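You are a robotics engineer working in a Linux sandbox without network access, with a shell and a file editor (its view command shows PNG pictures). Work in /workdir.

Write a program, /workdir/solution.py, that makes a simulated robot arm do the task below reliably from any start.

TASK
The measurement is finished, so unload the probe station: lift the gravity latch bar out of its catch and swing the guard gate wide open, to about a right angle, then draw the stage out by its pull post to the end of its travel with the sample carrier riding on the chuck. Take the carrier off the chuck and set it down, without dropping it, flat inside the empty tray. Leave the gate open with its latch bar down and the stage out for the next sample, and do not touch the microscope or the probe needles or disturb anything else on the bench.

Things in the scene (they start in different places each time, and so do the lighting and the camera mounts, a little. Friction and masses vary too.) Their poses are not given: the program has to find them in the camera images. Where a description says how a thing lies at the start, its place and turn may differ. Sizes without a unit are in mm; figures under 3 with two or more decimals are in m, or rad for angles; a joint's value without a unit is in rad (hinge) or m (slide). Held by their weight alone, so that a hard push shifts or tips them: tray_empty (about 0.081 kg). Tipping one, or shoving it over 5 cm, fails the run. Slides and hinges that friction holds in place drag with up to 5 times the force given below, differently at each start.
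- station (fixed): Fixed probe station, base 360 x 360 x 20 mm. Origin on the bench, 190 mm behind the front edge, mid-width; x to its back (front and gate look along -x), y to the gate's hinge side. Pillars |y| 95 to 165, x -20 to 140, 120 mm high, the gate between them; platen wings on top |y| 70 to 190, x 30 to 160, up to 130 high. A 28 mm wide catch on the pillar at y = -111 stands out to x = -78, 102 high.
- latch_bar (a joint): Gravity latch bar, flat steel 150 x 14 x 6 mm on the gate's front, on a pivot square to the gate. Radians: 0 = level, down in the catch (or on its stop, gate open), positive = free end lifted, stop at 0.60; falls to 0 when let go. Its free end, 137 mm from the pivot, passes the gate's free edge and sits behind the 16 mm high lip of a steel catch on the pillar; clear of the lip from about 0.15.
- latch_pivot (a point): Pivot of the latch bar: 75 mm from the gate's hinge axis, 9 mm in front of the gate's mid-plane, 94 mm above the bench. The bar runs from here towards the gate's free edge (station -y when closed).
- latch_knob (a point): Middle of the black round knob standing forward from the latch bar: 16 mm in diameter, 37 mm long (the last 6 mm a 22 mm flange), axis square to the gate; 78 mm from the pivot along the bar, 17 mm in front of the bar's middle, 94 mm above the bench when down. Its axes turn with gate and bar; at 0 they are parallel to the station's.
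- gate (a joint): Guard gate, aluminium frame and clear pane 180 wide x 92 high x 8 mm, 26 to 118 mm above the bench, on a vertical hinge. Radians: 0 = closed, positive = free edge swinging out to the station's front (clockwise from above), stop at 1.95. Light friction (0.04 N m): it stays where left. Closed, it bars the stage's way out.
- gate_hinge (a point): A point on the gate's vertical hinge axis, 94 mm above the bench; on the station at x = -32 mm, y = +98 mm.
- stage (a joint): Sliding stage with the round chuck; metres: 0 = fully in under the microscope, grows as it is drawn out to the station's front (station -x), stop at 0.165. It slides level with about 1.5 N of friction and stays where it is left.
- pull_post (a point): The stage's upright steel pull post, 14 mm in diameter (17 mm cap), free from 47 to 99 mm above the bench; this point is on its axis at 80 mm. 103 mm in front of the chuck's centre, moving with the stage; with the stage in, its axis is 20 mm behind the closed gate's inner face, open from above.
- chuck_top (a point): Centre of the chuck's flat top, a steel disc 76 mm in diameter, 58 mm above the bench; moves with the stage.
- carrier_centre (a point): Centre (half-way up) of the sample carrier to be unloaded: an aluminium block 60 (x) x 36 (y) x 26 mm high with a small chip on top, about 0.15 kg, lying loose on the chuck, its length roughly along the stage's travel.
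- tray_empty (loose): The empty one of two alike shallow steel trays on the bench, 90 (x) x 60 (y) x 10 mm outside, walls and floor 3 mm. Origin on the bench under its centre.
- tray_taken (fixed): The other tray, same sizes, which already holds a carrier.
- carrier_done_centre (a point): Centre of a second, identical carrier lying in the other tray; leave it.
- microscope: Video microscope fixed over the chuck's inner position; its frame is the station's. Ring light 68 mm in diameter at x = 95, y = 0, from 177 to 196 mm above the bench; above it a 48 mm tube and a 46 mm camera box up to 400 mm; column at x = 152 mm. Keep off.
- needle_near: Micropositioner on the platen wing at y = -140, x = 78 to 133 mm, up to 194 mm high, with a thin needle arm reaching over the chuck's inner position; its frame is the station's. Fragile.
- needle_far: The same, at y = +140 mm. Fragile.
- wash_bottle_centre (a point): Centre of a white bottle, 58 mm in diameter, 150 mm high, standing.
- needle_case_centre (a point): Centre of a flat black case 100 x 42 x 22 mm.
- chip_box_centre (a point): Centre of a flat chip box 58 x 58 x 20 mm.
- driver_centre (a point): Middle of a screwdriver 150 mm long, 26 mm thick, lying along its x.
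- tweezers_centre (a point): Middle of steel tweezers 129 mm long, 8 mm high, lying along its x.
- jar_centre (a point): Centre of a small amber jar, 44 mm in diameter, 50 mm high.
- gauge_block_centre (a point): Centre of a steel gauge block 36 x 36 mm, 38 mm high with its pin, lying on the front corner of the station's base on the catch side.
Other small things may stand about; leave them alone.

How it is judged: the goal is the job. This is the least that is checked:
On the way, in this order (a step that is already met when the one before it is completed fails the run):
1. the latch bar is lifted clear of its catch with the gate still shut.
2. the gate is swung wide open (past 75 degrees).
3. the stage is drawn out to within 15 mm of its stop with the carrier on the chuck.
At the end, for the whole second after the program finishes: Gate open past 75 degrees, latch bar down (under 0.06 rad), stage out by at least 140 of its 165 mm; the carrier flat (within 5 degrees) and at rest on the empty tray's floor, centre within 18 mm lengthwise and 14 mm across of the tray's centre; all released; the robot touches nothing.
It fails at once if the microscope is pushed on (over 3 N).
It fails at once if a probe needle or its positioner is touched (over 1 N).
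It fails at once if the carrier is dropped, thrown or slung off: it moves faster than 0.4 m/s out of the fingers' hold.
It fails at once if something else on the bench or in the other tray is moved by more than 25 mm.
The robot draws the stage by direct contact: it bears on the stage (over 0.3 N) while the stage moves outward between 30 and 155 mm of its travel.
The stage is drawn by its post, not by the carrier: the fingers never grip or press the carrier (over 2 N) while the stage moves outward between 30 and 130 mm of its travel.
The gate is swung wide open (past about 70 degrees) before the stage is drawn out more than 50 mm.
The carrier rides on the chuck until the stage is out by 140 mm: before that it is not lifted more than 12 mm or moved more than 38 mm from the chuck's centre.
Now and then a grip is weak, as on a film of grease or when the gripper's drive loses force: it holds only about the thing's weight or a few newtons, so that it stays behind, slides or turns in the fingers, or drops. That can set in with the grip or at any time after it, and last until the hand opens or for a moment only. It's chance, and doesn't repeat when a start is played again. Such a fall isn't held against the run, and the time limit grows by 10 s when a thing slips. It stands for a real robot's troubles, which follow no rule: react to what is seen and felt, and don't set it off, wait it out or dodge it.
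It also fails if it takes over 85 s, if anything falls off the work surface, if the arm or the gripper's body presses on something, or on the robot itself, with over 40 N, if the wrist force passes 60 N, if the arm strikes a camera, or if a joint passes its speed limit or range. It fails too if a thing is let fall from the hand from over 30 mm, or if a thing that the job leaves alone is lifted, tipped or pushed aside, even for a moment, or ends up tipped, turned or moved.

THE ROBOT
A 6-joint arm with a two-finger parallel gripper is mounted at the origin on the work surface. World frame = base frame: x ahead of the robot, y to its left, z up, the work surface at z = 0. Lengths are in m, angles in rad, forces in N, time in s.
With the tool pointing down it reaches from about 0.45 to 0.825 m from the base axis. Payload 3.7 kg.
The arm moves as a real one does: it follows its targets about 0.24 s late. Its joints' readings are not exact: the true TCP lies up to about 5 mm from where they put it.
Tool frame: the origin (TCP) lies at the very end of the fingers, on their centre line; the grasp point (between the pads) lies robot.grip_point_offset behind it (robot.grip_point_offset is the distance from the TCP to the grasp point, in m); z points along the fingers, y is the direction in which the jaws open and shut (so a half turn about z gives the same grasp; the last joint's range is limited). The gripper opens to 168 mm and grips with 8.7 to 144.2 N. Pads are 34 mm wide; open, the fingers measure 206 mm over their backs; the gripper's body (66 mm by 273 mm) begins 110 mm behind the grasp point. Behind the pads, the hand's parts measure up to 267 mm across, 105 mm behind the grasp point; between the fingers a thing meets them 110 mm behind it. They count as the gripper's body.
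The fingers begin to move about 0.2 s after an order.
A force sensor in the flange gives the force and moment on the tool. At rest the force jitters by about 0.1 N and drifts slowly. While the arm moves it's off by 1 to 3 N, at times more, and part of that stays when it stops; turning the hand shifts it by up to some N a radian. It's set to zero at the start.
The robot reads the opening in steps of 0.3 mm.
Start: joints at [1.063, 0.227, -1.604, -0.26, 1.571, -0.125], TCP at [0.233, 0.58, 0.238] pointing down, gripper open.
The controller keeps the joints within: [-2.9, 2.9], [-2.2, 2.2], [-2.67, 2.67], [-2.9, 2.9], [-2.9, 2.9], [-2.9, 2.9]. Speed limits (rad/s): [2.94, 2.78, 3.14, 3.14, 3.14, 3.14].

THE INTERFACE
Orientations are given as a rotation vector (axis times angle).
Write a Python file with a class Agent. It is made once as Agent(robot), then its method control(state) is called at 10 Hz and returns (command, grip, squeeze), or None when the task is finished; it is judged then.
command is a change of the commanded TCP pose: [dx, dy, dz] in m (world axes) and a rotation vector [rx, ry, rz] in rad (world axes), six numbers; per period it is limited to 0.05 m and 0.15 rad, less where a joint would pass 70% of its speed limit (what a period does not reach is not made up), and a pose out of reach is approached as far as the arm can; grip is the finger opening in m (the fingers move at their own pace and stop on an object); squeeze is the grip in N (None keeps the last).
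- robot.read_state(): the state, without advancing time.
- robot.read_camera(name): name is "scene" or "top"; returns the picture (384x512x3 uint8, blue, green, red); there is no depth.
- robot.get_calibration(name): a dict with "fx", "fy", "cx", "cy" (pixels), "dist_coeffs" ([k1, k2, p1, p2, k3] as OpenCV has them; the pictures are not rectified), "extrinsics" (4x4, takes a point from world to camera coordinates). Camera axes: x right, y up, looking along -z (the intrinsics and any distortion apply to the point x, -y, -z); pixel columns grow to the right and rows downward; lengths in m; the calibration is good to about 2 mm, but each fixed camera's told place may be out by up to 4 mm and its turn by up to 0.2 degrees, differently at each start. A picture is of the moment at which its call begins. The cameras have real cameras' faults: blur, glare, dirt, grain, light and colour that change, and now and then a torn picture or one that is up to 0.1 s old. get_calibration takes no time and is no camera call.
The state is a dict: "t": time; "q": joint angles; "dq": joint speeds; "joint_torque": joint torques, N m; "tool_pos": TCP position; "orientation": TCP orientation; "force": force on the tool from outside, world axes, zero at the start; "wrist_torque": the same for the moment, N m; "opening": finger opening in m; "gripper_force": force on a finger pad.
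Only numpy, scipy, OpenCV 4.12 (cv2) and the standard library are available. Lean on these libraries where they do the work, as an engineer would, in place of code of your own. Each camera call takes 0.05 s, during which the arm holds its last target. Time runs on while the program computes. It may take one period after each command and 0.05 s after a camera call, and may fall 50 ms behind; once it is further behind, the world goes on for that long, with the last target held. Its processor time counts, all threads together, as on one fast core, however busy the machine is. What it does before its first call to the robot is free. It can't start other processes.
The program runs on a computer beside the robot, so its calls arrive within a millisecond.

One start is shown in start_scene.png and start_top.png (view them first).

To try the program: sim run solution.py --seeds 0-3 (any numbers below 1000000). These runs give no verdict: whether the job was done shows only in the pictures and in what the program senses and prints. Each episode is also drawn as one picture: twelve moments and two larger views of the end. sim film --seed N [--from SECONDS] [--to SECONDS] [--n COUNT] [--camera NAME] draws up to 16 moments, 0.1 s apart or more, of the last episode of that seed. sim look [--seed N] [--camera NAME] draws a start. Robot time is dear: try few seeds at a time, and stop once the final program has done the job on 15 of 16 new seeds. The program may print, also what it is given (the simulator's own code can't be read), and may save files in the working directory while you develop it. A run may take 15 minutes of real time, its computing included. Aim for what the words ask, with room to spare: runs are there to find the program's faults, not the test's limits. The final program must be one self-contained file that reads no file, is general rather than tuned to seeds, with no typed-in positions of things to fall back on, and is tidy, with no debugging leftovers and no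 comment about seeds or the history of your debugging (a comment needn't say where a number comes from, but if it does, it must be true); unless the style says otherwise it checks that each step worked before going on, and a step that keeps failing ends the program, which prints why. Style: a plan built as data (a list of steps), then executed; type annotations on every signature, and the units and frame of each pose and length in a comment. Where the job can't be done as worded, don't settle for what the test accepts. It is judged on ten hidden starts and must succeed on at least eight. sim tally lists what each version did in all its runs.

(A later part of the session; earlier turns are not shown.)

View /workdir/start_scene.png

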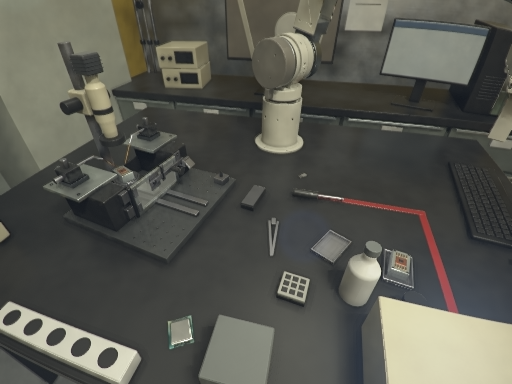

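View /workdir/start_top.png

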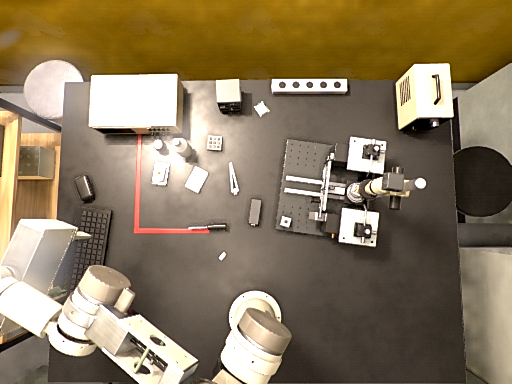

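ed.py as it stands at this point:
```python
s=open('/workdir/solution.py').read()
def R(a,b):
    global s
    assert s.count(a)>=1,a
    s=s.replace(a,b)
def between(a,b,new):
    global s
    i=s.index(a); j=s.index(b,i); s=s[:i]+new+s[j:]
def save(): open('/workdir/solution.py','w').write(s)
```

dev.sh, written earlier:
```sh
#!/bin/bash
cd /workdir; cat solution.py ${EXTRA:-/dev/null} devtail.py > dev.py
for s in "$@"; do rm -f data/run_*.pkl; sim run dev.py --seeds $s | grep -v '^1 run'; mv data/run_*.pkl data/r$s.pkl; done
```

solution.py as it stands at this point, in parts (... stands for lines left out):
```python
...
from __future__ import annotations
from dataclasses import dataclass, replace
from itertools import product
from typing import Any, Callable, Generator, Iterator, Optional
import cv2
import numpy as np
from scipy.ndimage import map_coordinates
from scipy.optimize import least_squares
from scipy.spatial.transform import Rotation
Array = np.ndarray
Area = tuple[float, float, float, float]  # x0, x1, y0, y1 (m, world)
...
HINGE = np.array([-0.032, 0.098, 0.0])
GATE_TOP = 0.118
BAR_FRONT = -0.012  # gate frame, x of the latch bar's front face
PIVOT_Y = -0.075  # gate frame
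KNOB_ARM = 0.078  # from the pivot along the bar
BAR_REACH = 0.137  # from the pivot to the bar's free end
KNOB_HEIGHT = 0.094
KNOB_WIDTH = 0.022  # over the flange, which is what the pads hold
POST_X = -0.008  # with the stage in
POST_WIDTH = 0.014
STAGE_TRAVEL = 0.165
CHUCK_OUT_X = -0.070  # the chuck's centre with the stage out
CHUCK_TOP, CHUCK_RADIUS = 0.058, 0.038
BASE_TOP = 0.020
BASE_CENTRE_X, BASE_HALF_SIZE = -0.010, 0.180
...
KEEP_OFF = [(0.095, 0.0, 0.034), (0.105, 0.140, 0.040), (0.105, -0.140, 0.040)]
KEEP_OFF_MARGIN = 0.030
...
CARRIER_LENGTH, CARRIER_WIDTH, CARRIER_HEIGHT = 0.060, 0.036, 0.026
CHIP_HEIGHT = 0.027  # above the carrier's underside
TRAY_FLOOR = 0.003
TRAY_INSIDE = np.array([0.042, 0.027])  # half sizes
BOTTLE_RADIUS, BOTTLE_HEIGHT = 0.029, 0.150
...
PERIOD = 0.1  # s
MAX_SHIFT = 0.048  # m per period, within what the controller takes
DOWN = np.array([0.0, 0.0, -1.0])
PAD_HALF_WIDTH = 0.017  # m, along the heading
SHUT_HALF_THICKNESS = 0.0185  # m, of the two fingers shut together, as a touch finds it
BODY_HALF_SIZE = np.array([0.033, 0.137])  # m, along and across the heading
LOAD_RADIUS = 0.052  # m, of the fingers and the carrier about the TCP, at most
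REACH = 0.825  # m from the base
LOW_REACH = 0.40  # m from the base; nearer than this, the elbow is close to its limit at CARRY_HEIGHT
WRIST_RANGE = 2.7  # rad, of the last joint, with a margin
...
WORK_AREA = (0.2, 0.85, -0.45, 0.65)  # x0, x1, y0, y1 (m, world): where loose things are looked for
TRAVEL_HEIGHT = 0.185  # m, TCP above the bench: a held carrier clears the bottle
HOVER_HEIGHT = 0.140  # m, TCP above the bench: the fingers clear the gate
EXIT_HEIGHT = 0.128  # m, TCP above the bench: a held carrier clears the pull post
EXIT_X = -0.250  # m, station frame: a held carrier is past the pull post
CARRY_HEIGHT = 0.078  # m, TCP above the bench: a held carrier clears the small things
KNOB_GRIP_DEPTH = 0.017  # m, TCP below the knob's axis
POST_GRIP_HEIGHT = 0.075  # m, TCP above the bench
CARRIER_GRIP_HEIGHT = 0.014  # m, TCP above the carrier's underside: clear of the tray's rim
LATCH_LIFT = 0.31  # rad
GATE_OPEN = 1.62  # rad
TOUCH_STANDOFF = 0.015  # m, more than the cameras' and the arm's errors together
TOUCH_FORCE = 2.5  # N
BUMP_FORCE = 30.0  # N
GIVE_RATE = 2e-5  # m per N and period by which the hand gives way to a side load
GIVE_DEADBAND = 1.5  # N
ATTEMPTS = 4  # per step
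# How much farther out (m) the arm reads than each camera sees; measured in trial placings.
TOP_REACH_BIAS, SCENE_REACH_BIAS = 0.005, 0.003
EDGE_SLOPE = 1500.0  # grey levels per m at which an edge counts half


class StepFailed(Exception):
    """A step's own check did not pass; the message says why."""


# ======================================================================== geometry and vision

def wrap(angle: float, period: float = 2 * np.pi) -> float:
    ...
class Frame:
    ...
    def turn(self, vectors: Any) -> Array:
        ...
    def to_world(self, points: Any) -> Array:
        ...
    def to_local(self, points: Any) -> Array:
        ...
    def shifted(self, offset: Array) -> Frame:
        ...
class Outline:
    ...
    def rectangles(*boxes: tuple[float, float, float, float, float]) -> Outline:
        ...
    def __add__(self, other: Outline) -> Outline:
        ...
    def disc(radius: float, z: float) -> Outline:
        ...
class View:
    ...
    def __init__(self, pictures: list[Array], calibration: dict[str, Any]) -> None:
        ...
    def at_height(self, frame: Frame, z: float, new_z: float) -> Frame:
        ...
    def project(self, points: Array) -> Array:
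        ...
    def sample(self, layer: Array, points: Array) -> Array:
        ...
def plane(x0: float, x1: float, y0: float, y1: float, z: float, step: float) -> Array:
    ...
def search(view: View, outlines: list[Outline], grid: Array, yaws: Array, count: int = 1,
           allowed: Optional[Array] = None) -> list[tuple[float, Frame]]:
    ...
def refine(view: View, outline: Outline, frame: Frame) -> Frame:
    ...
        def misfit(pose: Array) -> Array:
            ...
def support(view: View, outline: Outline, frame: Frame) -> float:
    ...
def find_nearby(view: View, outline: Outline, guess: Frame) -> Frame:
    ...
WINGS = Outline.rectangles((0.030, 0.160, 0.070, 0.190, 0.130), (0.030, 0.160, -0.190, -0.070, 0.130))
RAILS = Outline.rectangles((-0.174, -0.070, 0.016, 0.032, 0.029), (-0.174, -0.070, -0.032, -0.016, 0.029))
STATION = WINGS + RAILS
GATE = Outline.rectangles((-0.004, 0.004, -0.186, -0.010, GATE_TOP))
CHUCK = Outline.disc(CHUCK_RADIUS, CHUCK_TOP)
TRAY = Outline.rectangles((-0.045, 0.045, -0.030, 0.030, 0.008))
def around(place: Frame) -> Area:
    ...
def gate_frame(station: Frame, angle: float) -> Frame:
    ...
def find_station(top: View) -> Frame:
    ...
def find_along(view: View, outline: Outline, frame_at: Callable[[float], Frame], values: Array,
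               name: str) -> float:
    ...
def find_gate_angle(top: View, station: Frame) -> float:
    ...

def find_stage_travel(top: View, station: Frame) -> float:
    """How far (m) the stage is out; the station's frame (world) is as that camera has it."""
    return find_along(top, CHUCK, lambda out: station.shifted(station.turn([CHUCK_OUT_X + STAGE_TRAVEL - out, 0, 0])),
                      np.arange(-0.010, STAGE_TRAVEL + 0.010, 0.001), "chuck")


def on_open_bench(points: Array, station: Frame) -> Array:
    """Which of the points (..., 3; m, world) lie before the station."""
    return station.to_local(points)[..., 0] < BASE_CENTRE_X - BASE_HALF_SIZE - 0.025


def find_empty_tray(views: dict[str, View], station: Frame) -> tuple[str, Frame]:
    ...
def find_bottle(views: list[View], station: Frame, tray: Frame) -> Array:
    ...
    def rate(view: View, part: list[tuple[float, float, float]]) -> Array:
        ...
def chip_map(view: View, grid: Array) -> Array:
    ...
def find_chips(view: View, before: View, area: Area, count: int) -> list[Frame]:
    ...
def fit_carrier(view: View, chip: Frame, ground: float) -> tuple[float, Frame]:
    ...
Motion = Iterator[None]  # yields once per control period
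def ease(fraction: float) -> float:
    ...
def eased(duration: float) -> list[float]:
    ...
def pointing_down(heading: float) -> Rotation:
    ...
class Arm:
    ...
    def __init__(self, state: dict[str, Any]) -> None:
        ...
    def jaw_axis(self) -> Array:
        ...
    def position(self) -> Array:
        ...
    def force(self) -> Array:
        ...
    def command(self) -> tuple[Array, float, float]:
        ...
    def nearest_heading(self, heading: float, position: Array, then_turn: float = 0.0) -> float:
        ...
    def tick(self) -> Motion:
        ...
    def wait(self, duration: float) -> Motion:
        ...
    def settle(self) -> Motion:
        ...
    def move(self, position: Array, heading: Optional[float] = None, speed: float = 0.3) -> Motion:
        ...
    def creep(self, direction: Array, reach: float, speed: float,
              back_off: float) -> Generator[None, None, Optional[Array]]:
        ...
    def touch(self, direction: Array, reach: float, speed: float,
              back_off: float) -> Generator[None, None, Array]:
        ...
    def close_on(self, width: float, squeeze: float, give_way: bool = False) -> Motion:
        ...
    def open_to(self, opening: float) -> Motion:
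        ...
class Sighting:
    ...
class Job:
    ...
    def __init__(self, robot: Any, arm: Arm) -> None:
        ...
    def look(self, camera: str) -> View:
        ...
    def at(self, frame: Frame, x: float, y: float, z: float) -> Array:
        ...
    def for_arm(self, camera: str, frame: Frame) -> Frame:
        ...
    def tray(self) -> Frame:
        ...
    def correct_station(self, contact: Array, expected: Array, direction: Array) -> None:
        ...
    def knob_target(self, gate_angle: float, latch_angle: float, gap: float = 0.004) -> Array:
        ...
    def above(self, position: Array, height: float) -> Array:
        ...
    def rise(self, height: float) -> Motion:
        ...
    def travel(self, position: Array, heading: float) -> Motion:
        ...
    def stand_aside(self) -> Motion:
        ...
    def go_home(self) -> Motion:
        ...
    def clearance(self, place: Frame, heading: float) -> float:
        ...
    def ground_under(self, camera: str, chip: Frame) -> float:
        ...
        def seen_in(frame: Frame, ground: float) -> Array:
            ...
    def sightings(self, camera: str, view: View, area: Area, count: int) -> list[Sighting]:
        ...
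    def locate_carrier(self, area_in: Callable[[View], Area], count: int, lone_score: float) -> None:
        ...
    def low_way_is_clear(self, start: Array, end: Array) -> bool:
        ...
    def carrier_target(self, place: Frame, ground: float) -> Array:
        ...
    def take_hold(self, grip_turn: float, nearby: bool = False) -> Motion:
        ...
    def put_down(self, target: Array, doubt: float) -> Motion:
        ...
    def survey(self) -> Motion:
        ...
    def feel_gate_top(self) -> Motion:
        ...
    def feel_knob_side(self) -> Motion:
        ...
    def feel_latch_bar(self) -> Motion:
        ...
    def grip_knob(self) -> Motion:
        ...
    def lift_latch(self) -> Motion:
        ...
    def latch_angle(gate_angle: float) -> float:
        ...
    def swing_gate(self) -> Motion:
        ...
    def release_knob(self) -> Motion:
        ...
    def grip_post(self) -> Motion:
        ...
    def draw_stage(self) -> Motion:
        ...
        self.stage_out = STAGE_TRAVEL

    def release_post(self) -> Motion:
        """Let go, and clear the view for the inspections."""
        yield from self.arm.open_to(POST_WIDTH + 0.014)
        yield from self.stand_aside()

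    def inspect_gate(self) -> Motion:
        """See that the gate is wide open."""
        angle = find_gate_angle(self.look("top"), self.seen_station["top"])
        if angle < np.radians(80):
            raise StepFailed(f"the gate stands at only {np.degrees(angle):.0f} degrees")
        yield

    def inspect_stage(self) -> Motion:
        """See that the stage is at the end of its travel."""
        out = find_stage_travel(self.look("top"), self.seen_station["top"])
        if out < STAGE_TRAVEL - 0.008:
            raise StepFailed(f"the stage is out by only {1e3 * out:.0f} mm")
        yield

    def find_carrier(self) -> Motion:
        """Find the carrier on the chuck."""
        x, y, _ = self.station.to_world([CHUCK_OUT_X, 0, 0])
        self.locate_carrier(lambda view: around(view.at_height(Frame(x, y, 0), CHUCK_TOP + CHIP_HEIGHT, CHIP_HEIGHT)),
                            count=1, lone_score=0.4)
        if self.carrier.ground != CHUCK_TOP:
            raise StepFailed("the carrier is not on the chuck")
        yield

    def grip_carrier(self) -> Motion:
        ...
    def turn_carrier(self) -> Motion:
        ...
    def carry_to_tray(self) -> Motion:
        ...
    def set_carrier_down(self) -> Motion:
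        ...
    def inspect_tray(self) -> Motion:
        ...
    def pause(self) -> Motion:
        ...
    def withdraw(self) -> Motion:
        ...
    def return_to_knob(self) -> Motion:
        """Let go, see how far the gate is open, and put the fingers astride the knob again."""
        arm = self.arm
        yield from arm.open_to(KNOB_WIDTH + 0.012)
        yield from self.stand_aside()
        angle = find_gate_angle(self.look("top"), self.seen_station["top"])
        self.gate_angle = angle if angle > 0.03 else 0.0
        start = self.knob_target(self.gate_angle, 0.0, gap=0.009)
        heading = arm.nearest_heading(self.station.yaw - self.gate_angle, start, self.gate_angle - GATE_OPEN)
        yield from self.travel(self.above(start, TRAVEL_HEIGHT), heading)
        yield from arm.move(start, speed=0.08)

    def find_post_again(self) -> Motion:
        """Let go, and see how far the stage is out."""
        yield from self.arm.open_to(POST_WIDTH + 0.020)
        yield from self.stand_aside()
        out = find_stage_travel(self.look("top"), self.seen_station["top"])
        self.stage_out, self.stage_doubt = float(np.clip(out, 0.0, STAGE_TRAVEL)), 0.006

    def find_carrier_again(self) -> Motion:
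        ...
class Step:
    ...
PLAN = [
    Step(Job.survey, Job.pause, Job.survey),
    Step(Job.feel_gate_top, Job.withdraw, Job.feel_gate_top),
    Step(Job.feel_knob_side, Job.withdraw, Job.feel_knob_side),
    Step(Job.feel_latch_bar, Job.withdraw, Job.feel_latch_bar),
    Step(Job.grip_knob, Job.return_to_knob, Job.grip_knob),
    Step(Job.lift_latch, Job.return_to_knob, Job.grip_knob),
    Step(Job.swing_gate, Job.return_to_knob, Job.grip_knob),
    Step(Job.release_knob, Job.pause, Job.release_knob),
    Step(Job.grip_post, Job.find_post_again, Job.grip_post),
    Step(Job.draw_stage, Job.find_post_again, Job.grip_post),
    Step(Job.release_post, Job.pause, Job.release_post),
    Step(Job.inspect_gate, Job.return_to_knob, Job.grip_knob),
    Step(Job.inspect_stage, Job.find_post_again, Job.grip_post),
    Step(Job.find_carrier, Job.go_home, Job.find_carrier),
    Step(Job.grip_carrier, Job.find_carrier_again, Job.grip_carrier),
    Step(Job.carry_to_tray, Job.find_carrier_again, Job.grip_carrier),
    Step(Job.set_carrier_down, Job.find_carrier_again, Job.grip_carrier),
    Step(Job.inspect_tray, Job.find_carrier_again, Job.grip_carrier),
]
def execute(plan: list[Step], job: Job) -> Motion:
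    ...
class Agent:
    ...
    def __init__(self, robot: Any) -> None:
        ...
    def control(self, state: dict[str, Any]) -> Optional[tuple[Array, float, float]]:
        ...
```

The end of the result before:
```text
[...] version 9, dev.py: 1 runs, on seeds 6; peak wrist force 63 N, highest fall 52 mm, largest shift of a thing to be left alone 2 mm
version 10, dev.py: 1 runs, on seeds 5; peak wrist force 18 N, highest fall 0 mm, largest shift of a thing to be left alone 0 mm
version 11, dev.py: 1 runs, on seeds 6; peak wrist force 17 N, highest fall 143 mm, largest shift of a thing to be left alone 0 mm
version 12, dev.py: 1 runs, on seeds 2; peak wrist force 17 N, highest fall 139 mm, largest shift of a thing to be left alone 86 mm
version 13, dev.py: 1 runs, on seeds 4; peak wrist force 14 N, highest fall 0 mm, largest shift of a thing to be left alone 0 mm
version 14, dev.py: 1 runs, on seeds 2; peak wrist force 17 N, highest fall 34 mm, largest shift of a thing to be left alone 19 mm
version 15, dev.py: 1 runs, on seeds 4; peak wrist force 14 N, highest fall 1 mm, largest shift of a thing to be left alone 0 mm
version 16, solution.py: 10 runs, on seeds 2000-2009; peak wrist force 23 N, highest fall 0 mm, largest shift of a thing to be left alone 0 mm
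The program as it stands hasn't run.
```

```bash
cd /workdir && sed -n 268,322p solution.py; cat t17.py
```

```text
    return refine(view, outline, max((guess.shifted(s) for s in shifts), key=lambda f: support(view, outline, f)))


# The bright faces by which things are found, each in its own frame (m).
WINGS = Outline.rectangles((0.030, 0.160, 0.070, 0.190, 0.130), (0.030, 0.160, -0.190, -0.070, 0.130))
RAILS = Outline.rectangles((-0.174, -0.070, 0.016, 0.032, 0.029), (-0.174, -0.070, -0.032, -0.016, 0.029))
STATION = WINGS + RAILS
GATE = Outline.rectangles((-0.004, 0.004, -0.186, -0.010, GATE_TOP))
CHUCK = Outline.disc(CHUCK_RADIUS, CHUCK_TOP)
TRAY = Outline.rectangles((-0.045, 0.045, -0.030, 0.030, 0.008))


def around(place: Frame) -> Area:
    """The area close about a place."""
    return place.x - 0.05, place.x + 0.05, place.y - 0.05, place.y + 0.05


def gate_frame(station: Frame, angle: float) -> Frame:
    """The gate's frame (world) when it is open by the angle (rad)."""
    x, y, _ = station.to_world(HINGE)
    return Frame(x, y, station.yaw - angle)


def find_station(top: View) -> Frame:
    """The station's frame (world, as the top camera has it)."""
    _, guess = search(top, [WINGS, RAILS], plane(0.0, 1.0, -0.8, 0.8, 0.0, 0.008),
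                      np.radians(np.arange(-180, 180, 4)))[0]
    frame = refine(top, STATION, find_nearby(top, STATION, guess))
    if support(top, STATION, frame) < 0.35:
        raise StepFailed("the station is not to be seen")
    return frame


def find_along(view: View, outline: Outline, frame_at: Callable[[float], Frame], values: Array,
               name: str) -> float:
    """The value of a joint (rad or m) at which its part's outline is seen; frame_at gives the
    part's frame (world) for a value."""
    scores = np.array([support(view, outline, frame_at(value)) for value in values])
    if scores.max() < 0.3:
        raise StepFailed(f"the {name} is not to be seen")
    near = (np.abs(np.arange(len(values)) - scores.argmax()) < 8) & (scores > 0.7 * scores.max())
    return float(np.average(values[near], weights=scores[near]))


def find_gate_angle(top: View, station: Frame) -> float:
    """How far (rad) the gate is open; the station's frame (world) is as that camera has it."""
    return find_along(top, GATE, lambda angle: gate_frame(station, angle), np.arange(0, 1.96, 0.005), "gate")


def find_stage_travel(top: View, station: Frame) -> float:
    """How far (m) the stage is out; the station's frame (world) is as that camera has it."""
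    return find_along(top, CHUCK, lambda out: station.shifted(station.turn([CHUCK_OUT_X + STAGE_TRAVEL - out, 0, 0])),
                      np.arange(-0.010, STAGE_TRAVEL + 0.010, 0.001), "chuck")


from t14 import *
import old,time
def more():
    yield from data()
    for s in (110,170,228,239,243,297):
        d=load(s); yield s,View(d['top'],d['top_cal']),View(d['scene'],d['scene_cal'])
o=[]
for s,T,C in more():
    t=time.process_time(); a=find_station(T); t=time.process_time()-t; b=find_nearby(C,STATION,a)
    try: a0=old.find_station(T); b0=find_nearby(C,WINGS,a0)
    except Exception: a0=b0=Frame(np.nan,np.nan,np.nan)
    D=lambda p,q:np.array([(p.x-q.x)*1e3,(p.y-q.y)*1e3,np.degrees(p.yaw-q.yaw)])
    print(s,'%.1fs sup %.2f %.2f'%(t,support(T,STATION,a),support(C,STATION,b)),'top-old',D(a,a0),'scene-old',D(b,b0),'top-scene',D(a,b))
cal=load(5)['top_cal']
for s in range(100,300):
    T=View([cv2.imread(f'looks/top_{s}.png')],cal)
    try:
        S=find_station(T)
        if not -110<np.degrees(S.yaw)<-65 or support(T,STATION,S)<.5: print(s,'%.2f'%support(T,STATION,S),round(S.x,2),round(S.y,2),round(np.degrees(S.yaw)))
    except StepFailed as e: print(s,e)
```

```bash
cd /workdir && cat > /tmp/e.py <<'EOF'
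from ed import *
R("support(top, STATION, frame) < 0.35","support(top, STATION, frame) < FAINT")
R("EDGE_SLOPE = 1500.0  # grey levels per m at which an edge counts half\n",
"EDGE_SLOPE = 1500.0  # grey levels per m at which an edge counts half\nFAINT, CLEAR = 0.3, 0.55  # support (0..1) at which an outline is just seen, and plainly seen\n")
between("def find_along(","def on_open_bench(",'''def find_along(view: View, outline: Outline, frame_at: Callable[[float], Frame], values: Array,
               least_support: float) -> Optional[float]:
    """The value of a joint (rad or m) at which its part's outline is seen, or None if it is not;
    frame_at gives the part's frame (world) for a value."""
    scores = np.array([support(view, outline, frame_at(value)) for value in values])
    if scores.max() < least_support:
        return None
    near = (np.abs(np.arange(len(values)) - scores.argmax()) < 8) & (scores > 0.7 * scores.max())
    return float(np.average(values[near], weights=scores[near]))


def find_gate_angle(top: View, station: Frame, least_support: float) -> Optional[float]:
    """How far (rad) the gate is open, if seen; the station's frame (world) is as that camera has it."""
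    return find_along(top, GATE, lambda angle: gate_frame(station, angle), np.arange(0, 1.96, 0.005), least_support)


def find_stage_travel(top: View, station: Frame, least_support: float) -> Optional[float]:
    """How far (m) the stage is out, if seen; the station's frame (world) is as that camera has it."""
    return find_along(top, CHUCK, lambda out: station.shifted(station.turn([CHUCK_OUT_X + STAGE_TRAVEL - out, 0, 0])),
                      np.arange(-0.010, STAGE_TRAVEL + 0.010, 0.001), least_support)


''')
between("    def inspect_gate(","    def find_carrier(self)",'''    def inspect_gate(self) -> Motion:
        """See that the gate is still wide open. If glare hides it, what the hand felt stands."""
        angle = find_gate_angle(self.look("top"), self.seen_station["top"], CLEAR)
        if angle is None:
            print("The gate is not plainly seen; the hand held its knob until it was open.")
        elif angle < np.radians(80):
            raise StepFailed(f"the gate stands at only {np.degrees(angle):.0f} degrees")
        yield

    def inspect_stage(self) -> Motion:
        """See that the stage is still at its stop. If glare hides it, what the hand felt stands."""
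        out = find_stage_travel(self.look("top"), self.seen_station["top"], CLEAR)
        if out is None:
            print("The chuck is not plainly seen; the hand felt the stage reach its stop.")
        elif out < STAGE_TRAVEL - 0.008:
            raise StepFailed(f"the stage is out by only {1e3 * out:.0f} mm")
        yield

''')
R('''        angle = find_gate_angle(self.look("top"), self.seen_station["top"])
        self.gate_angle''','''        angle = find_gate_angle(self.look("top"), self.seen_station["top"], FAINT)
        if angle is None:
            raise StepFailed("the gate is not to be seen")
        self.gate_angle''')
R('''        out = find_stage_travel(self.look("top"), self.seen_station["top"])
        self.stage_out,''','''        out = find_stage_travel(self.look("top"), self.seen_station["top"], FAINT)
        if out is None:
            raise StepFailed("the chuck is not to be seen")
        self.stage_out,''')
save()
EOF
PYTHONPATH=. python3 /tmp/e.py && awk 'length>120' solution.py; python3 -c "import solution" && cat devtail.py && ./dev.sh 239 268 282
```

```text

import pickle as _pk, os as _os
_Agent=Agent
class Agent(_Agent):
    def __init__(s,robot):
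        super().__init__(robot); s.f=open('/workdir/data/run_%d.pkl'%_os.getpid(),'wb'); s.name=None
        look=s.job.look
        def lk(c):
            v=look(c); s.put(('view',c,s.arm.state['t'],v.image.astype('u1'),v.cal)); return v
        s.job.look=lk; s.lk=lk
    def put(s,x): _pk.dump(x,s.f); s.f.flush()
    def control(s,st):
        out=super().control(st); j=s.job
        name=s.run.gi_yieldfrom.__name__ if s.run.gi_yieldfrom else 'end'
        T=lambda f:(f.x,f.y,f.yaw)
        s.put(('st',name,st,s.arm.target,s.arm.heading,T(j.station),j.bench_z))
        if out is None:
            s.lk('top'); s.lk('scene')
        if name!=s.name:
            s.put(('job',{k:(T(v) if isinstance(v,Frame) else {a:T(b) for a,b in v.items() if isinstance(b,Frame)} if isinstance(v,dict) else v) for k,v in vars(j).items() if k not in('robot','arm','look') and not isinstance(v,(View,list)) and type(v).__module__ in('builtins','numpy') or isinstance(v,Frame)}))
            s.name=name
            if name=='grip_carrier': c=j.carrier; print('carrier',round(c.score,2),np.round(j.station.to_local([c.frame.x,c.frame.y,c.ground])*1e3,1),round(np.degrees(wrap(c.frame.yaw-j.station.yaw,np.pi)),1),'clear',[round(1e3*j.clearance(j.tray,j.tray.yaw+t)) for t in(0,np.pi/2)])
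        return out
seed 239: ran (64.19 s, 1.04 s of it while the program computed)
  peaks (forces smoothed over 0.04 s; joint_speed as a share of its limit): {'wrist_N': 23.84, 'joint_speed': 0.51}
  printed:
    The gate is not plainly seen; the hand held its knob until it was open.
    carrier 0.76 [-67.   -2.1  58. ] -13.5 clear [-18, 52]
    The carrier is off the tray's centre by 3.5 mm along, 2.8 mm across.
    Done: gate open, stage out, carrier in the tray.
seed 239 drawn, picture: /workdir/pics/film_57_239.png
seed 268: ran (54.03 s, 1.18 s of it while the program computed)
  peaks (forces smoothed over 0.04 s; joint_speed as a share of its limit): {'wrist_N': 15.85, 'joint_speed': 0.41}
  printed:
    carrier 0.8 [-64.8   2.   58. ] -14.7 clear [75, 41]
    The carrier is off the tray's centre by -3.3 mm along, 0.3 mm across.
    Done: gate open, stage out, carrier in the tray.
seed 268 drawn, picture: /workdir/pics/film_58_268.png
seed 282: ran (80.69 s, 1.19 s of it while the program computed)
  peaks (forces smoothed over 0.04 s; joint_speed as a share of its limit): {'wrist_N': 23.49, 'joint_speed': 0.51}
  printed:
    carrier 0.89 [-73.1   3.9  58. ] -2.5 clear [242, 138]
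    The carrier is off the tray's centre by 12.8 mm along, 7.0 mm across.
    49.8 s: inspect_tray failed: the carrier is not within the tray's walls
    carrier 0.73 [-660.4   73.3    3. ] 67.7 clear [255, 151]
    59.8 s: grip_carrier failed: the fingers stopped at 42 mm, not 36 mm
    carrier 0.8 [-659.1   73.     3. ] 70.2 clear [255, 151]
    The carrier is off the tray's centre by -0.5 mm along, 3.8 mm across.
    Done: gate open, stage out, carrier in the tray.
seed 282 drawn, picture: /workdir/pics/film_59_282.png
```

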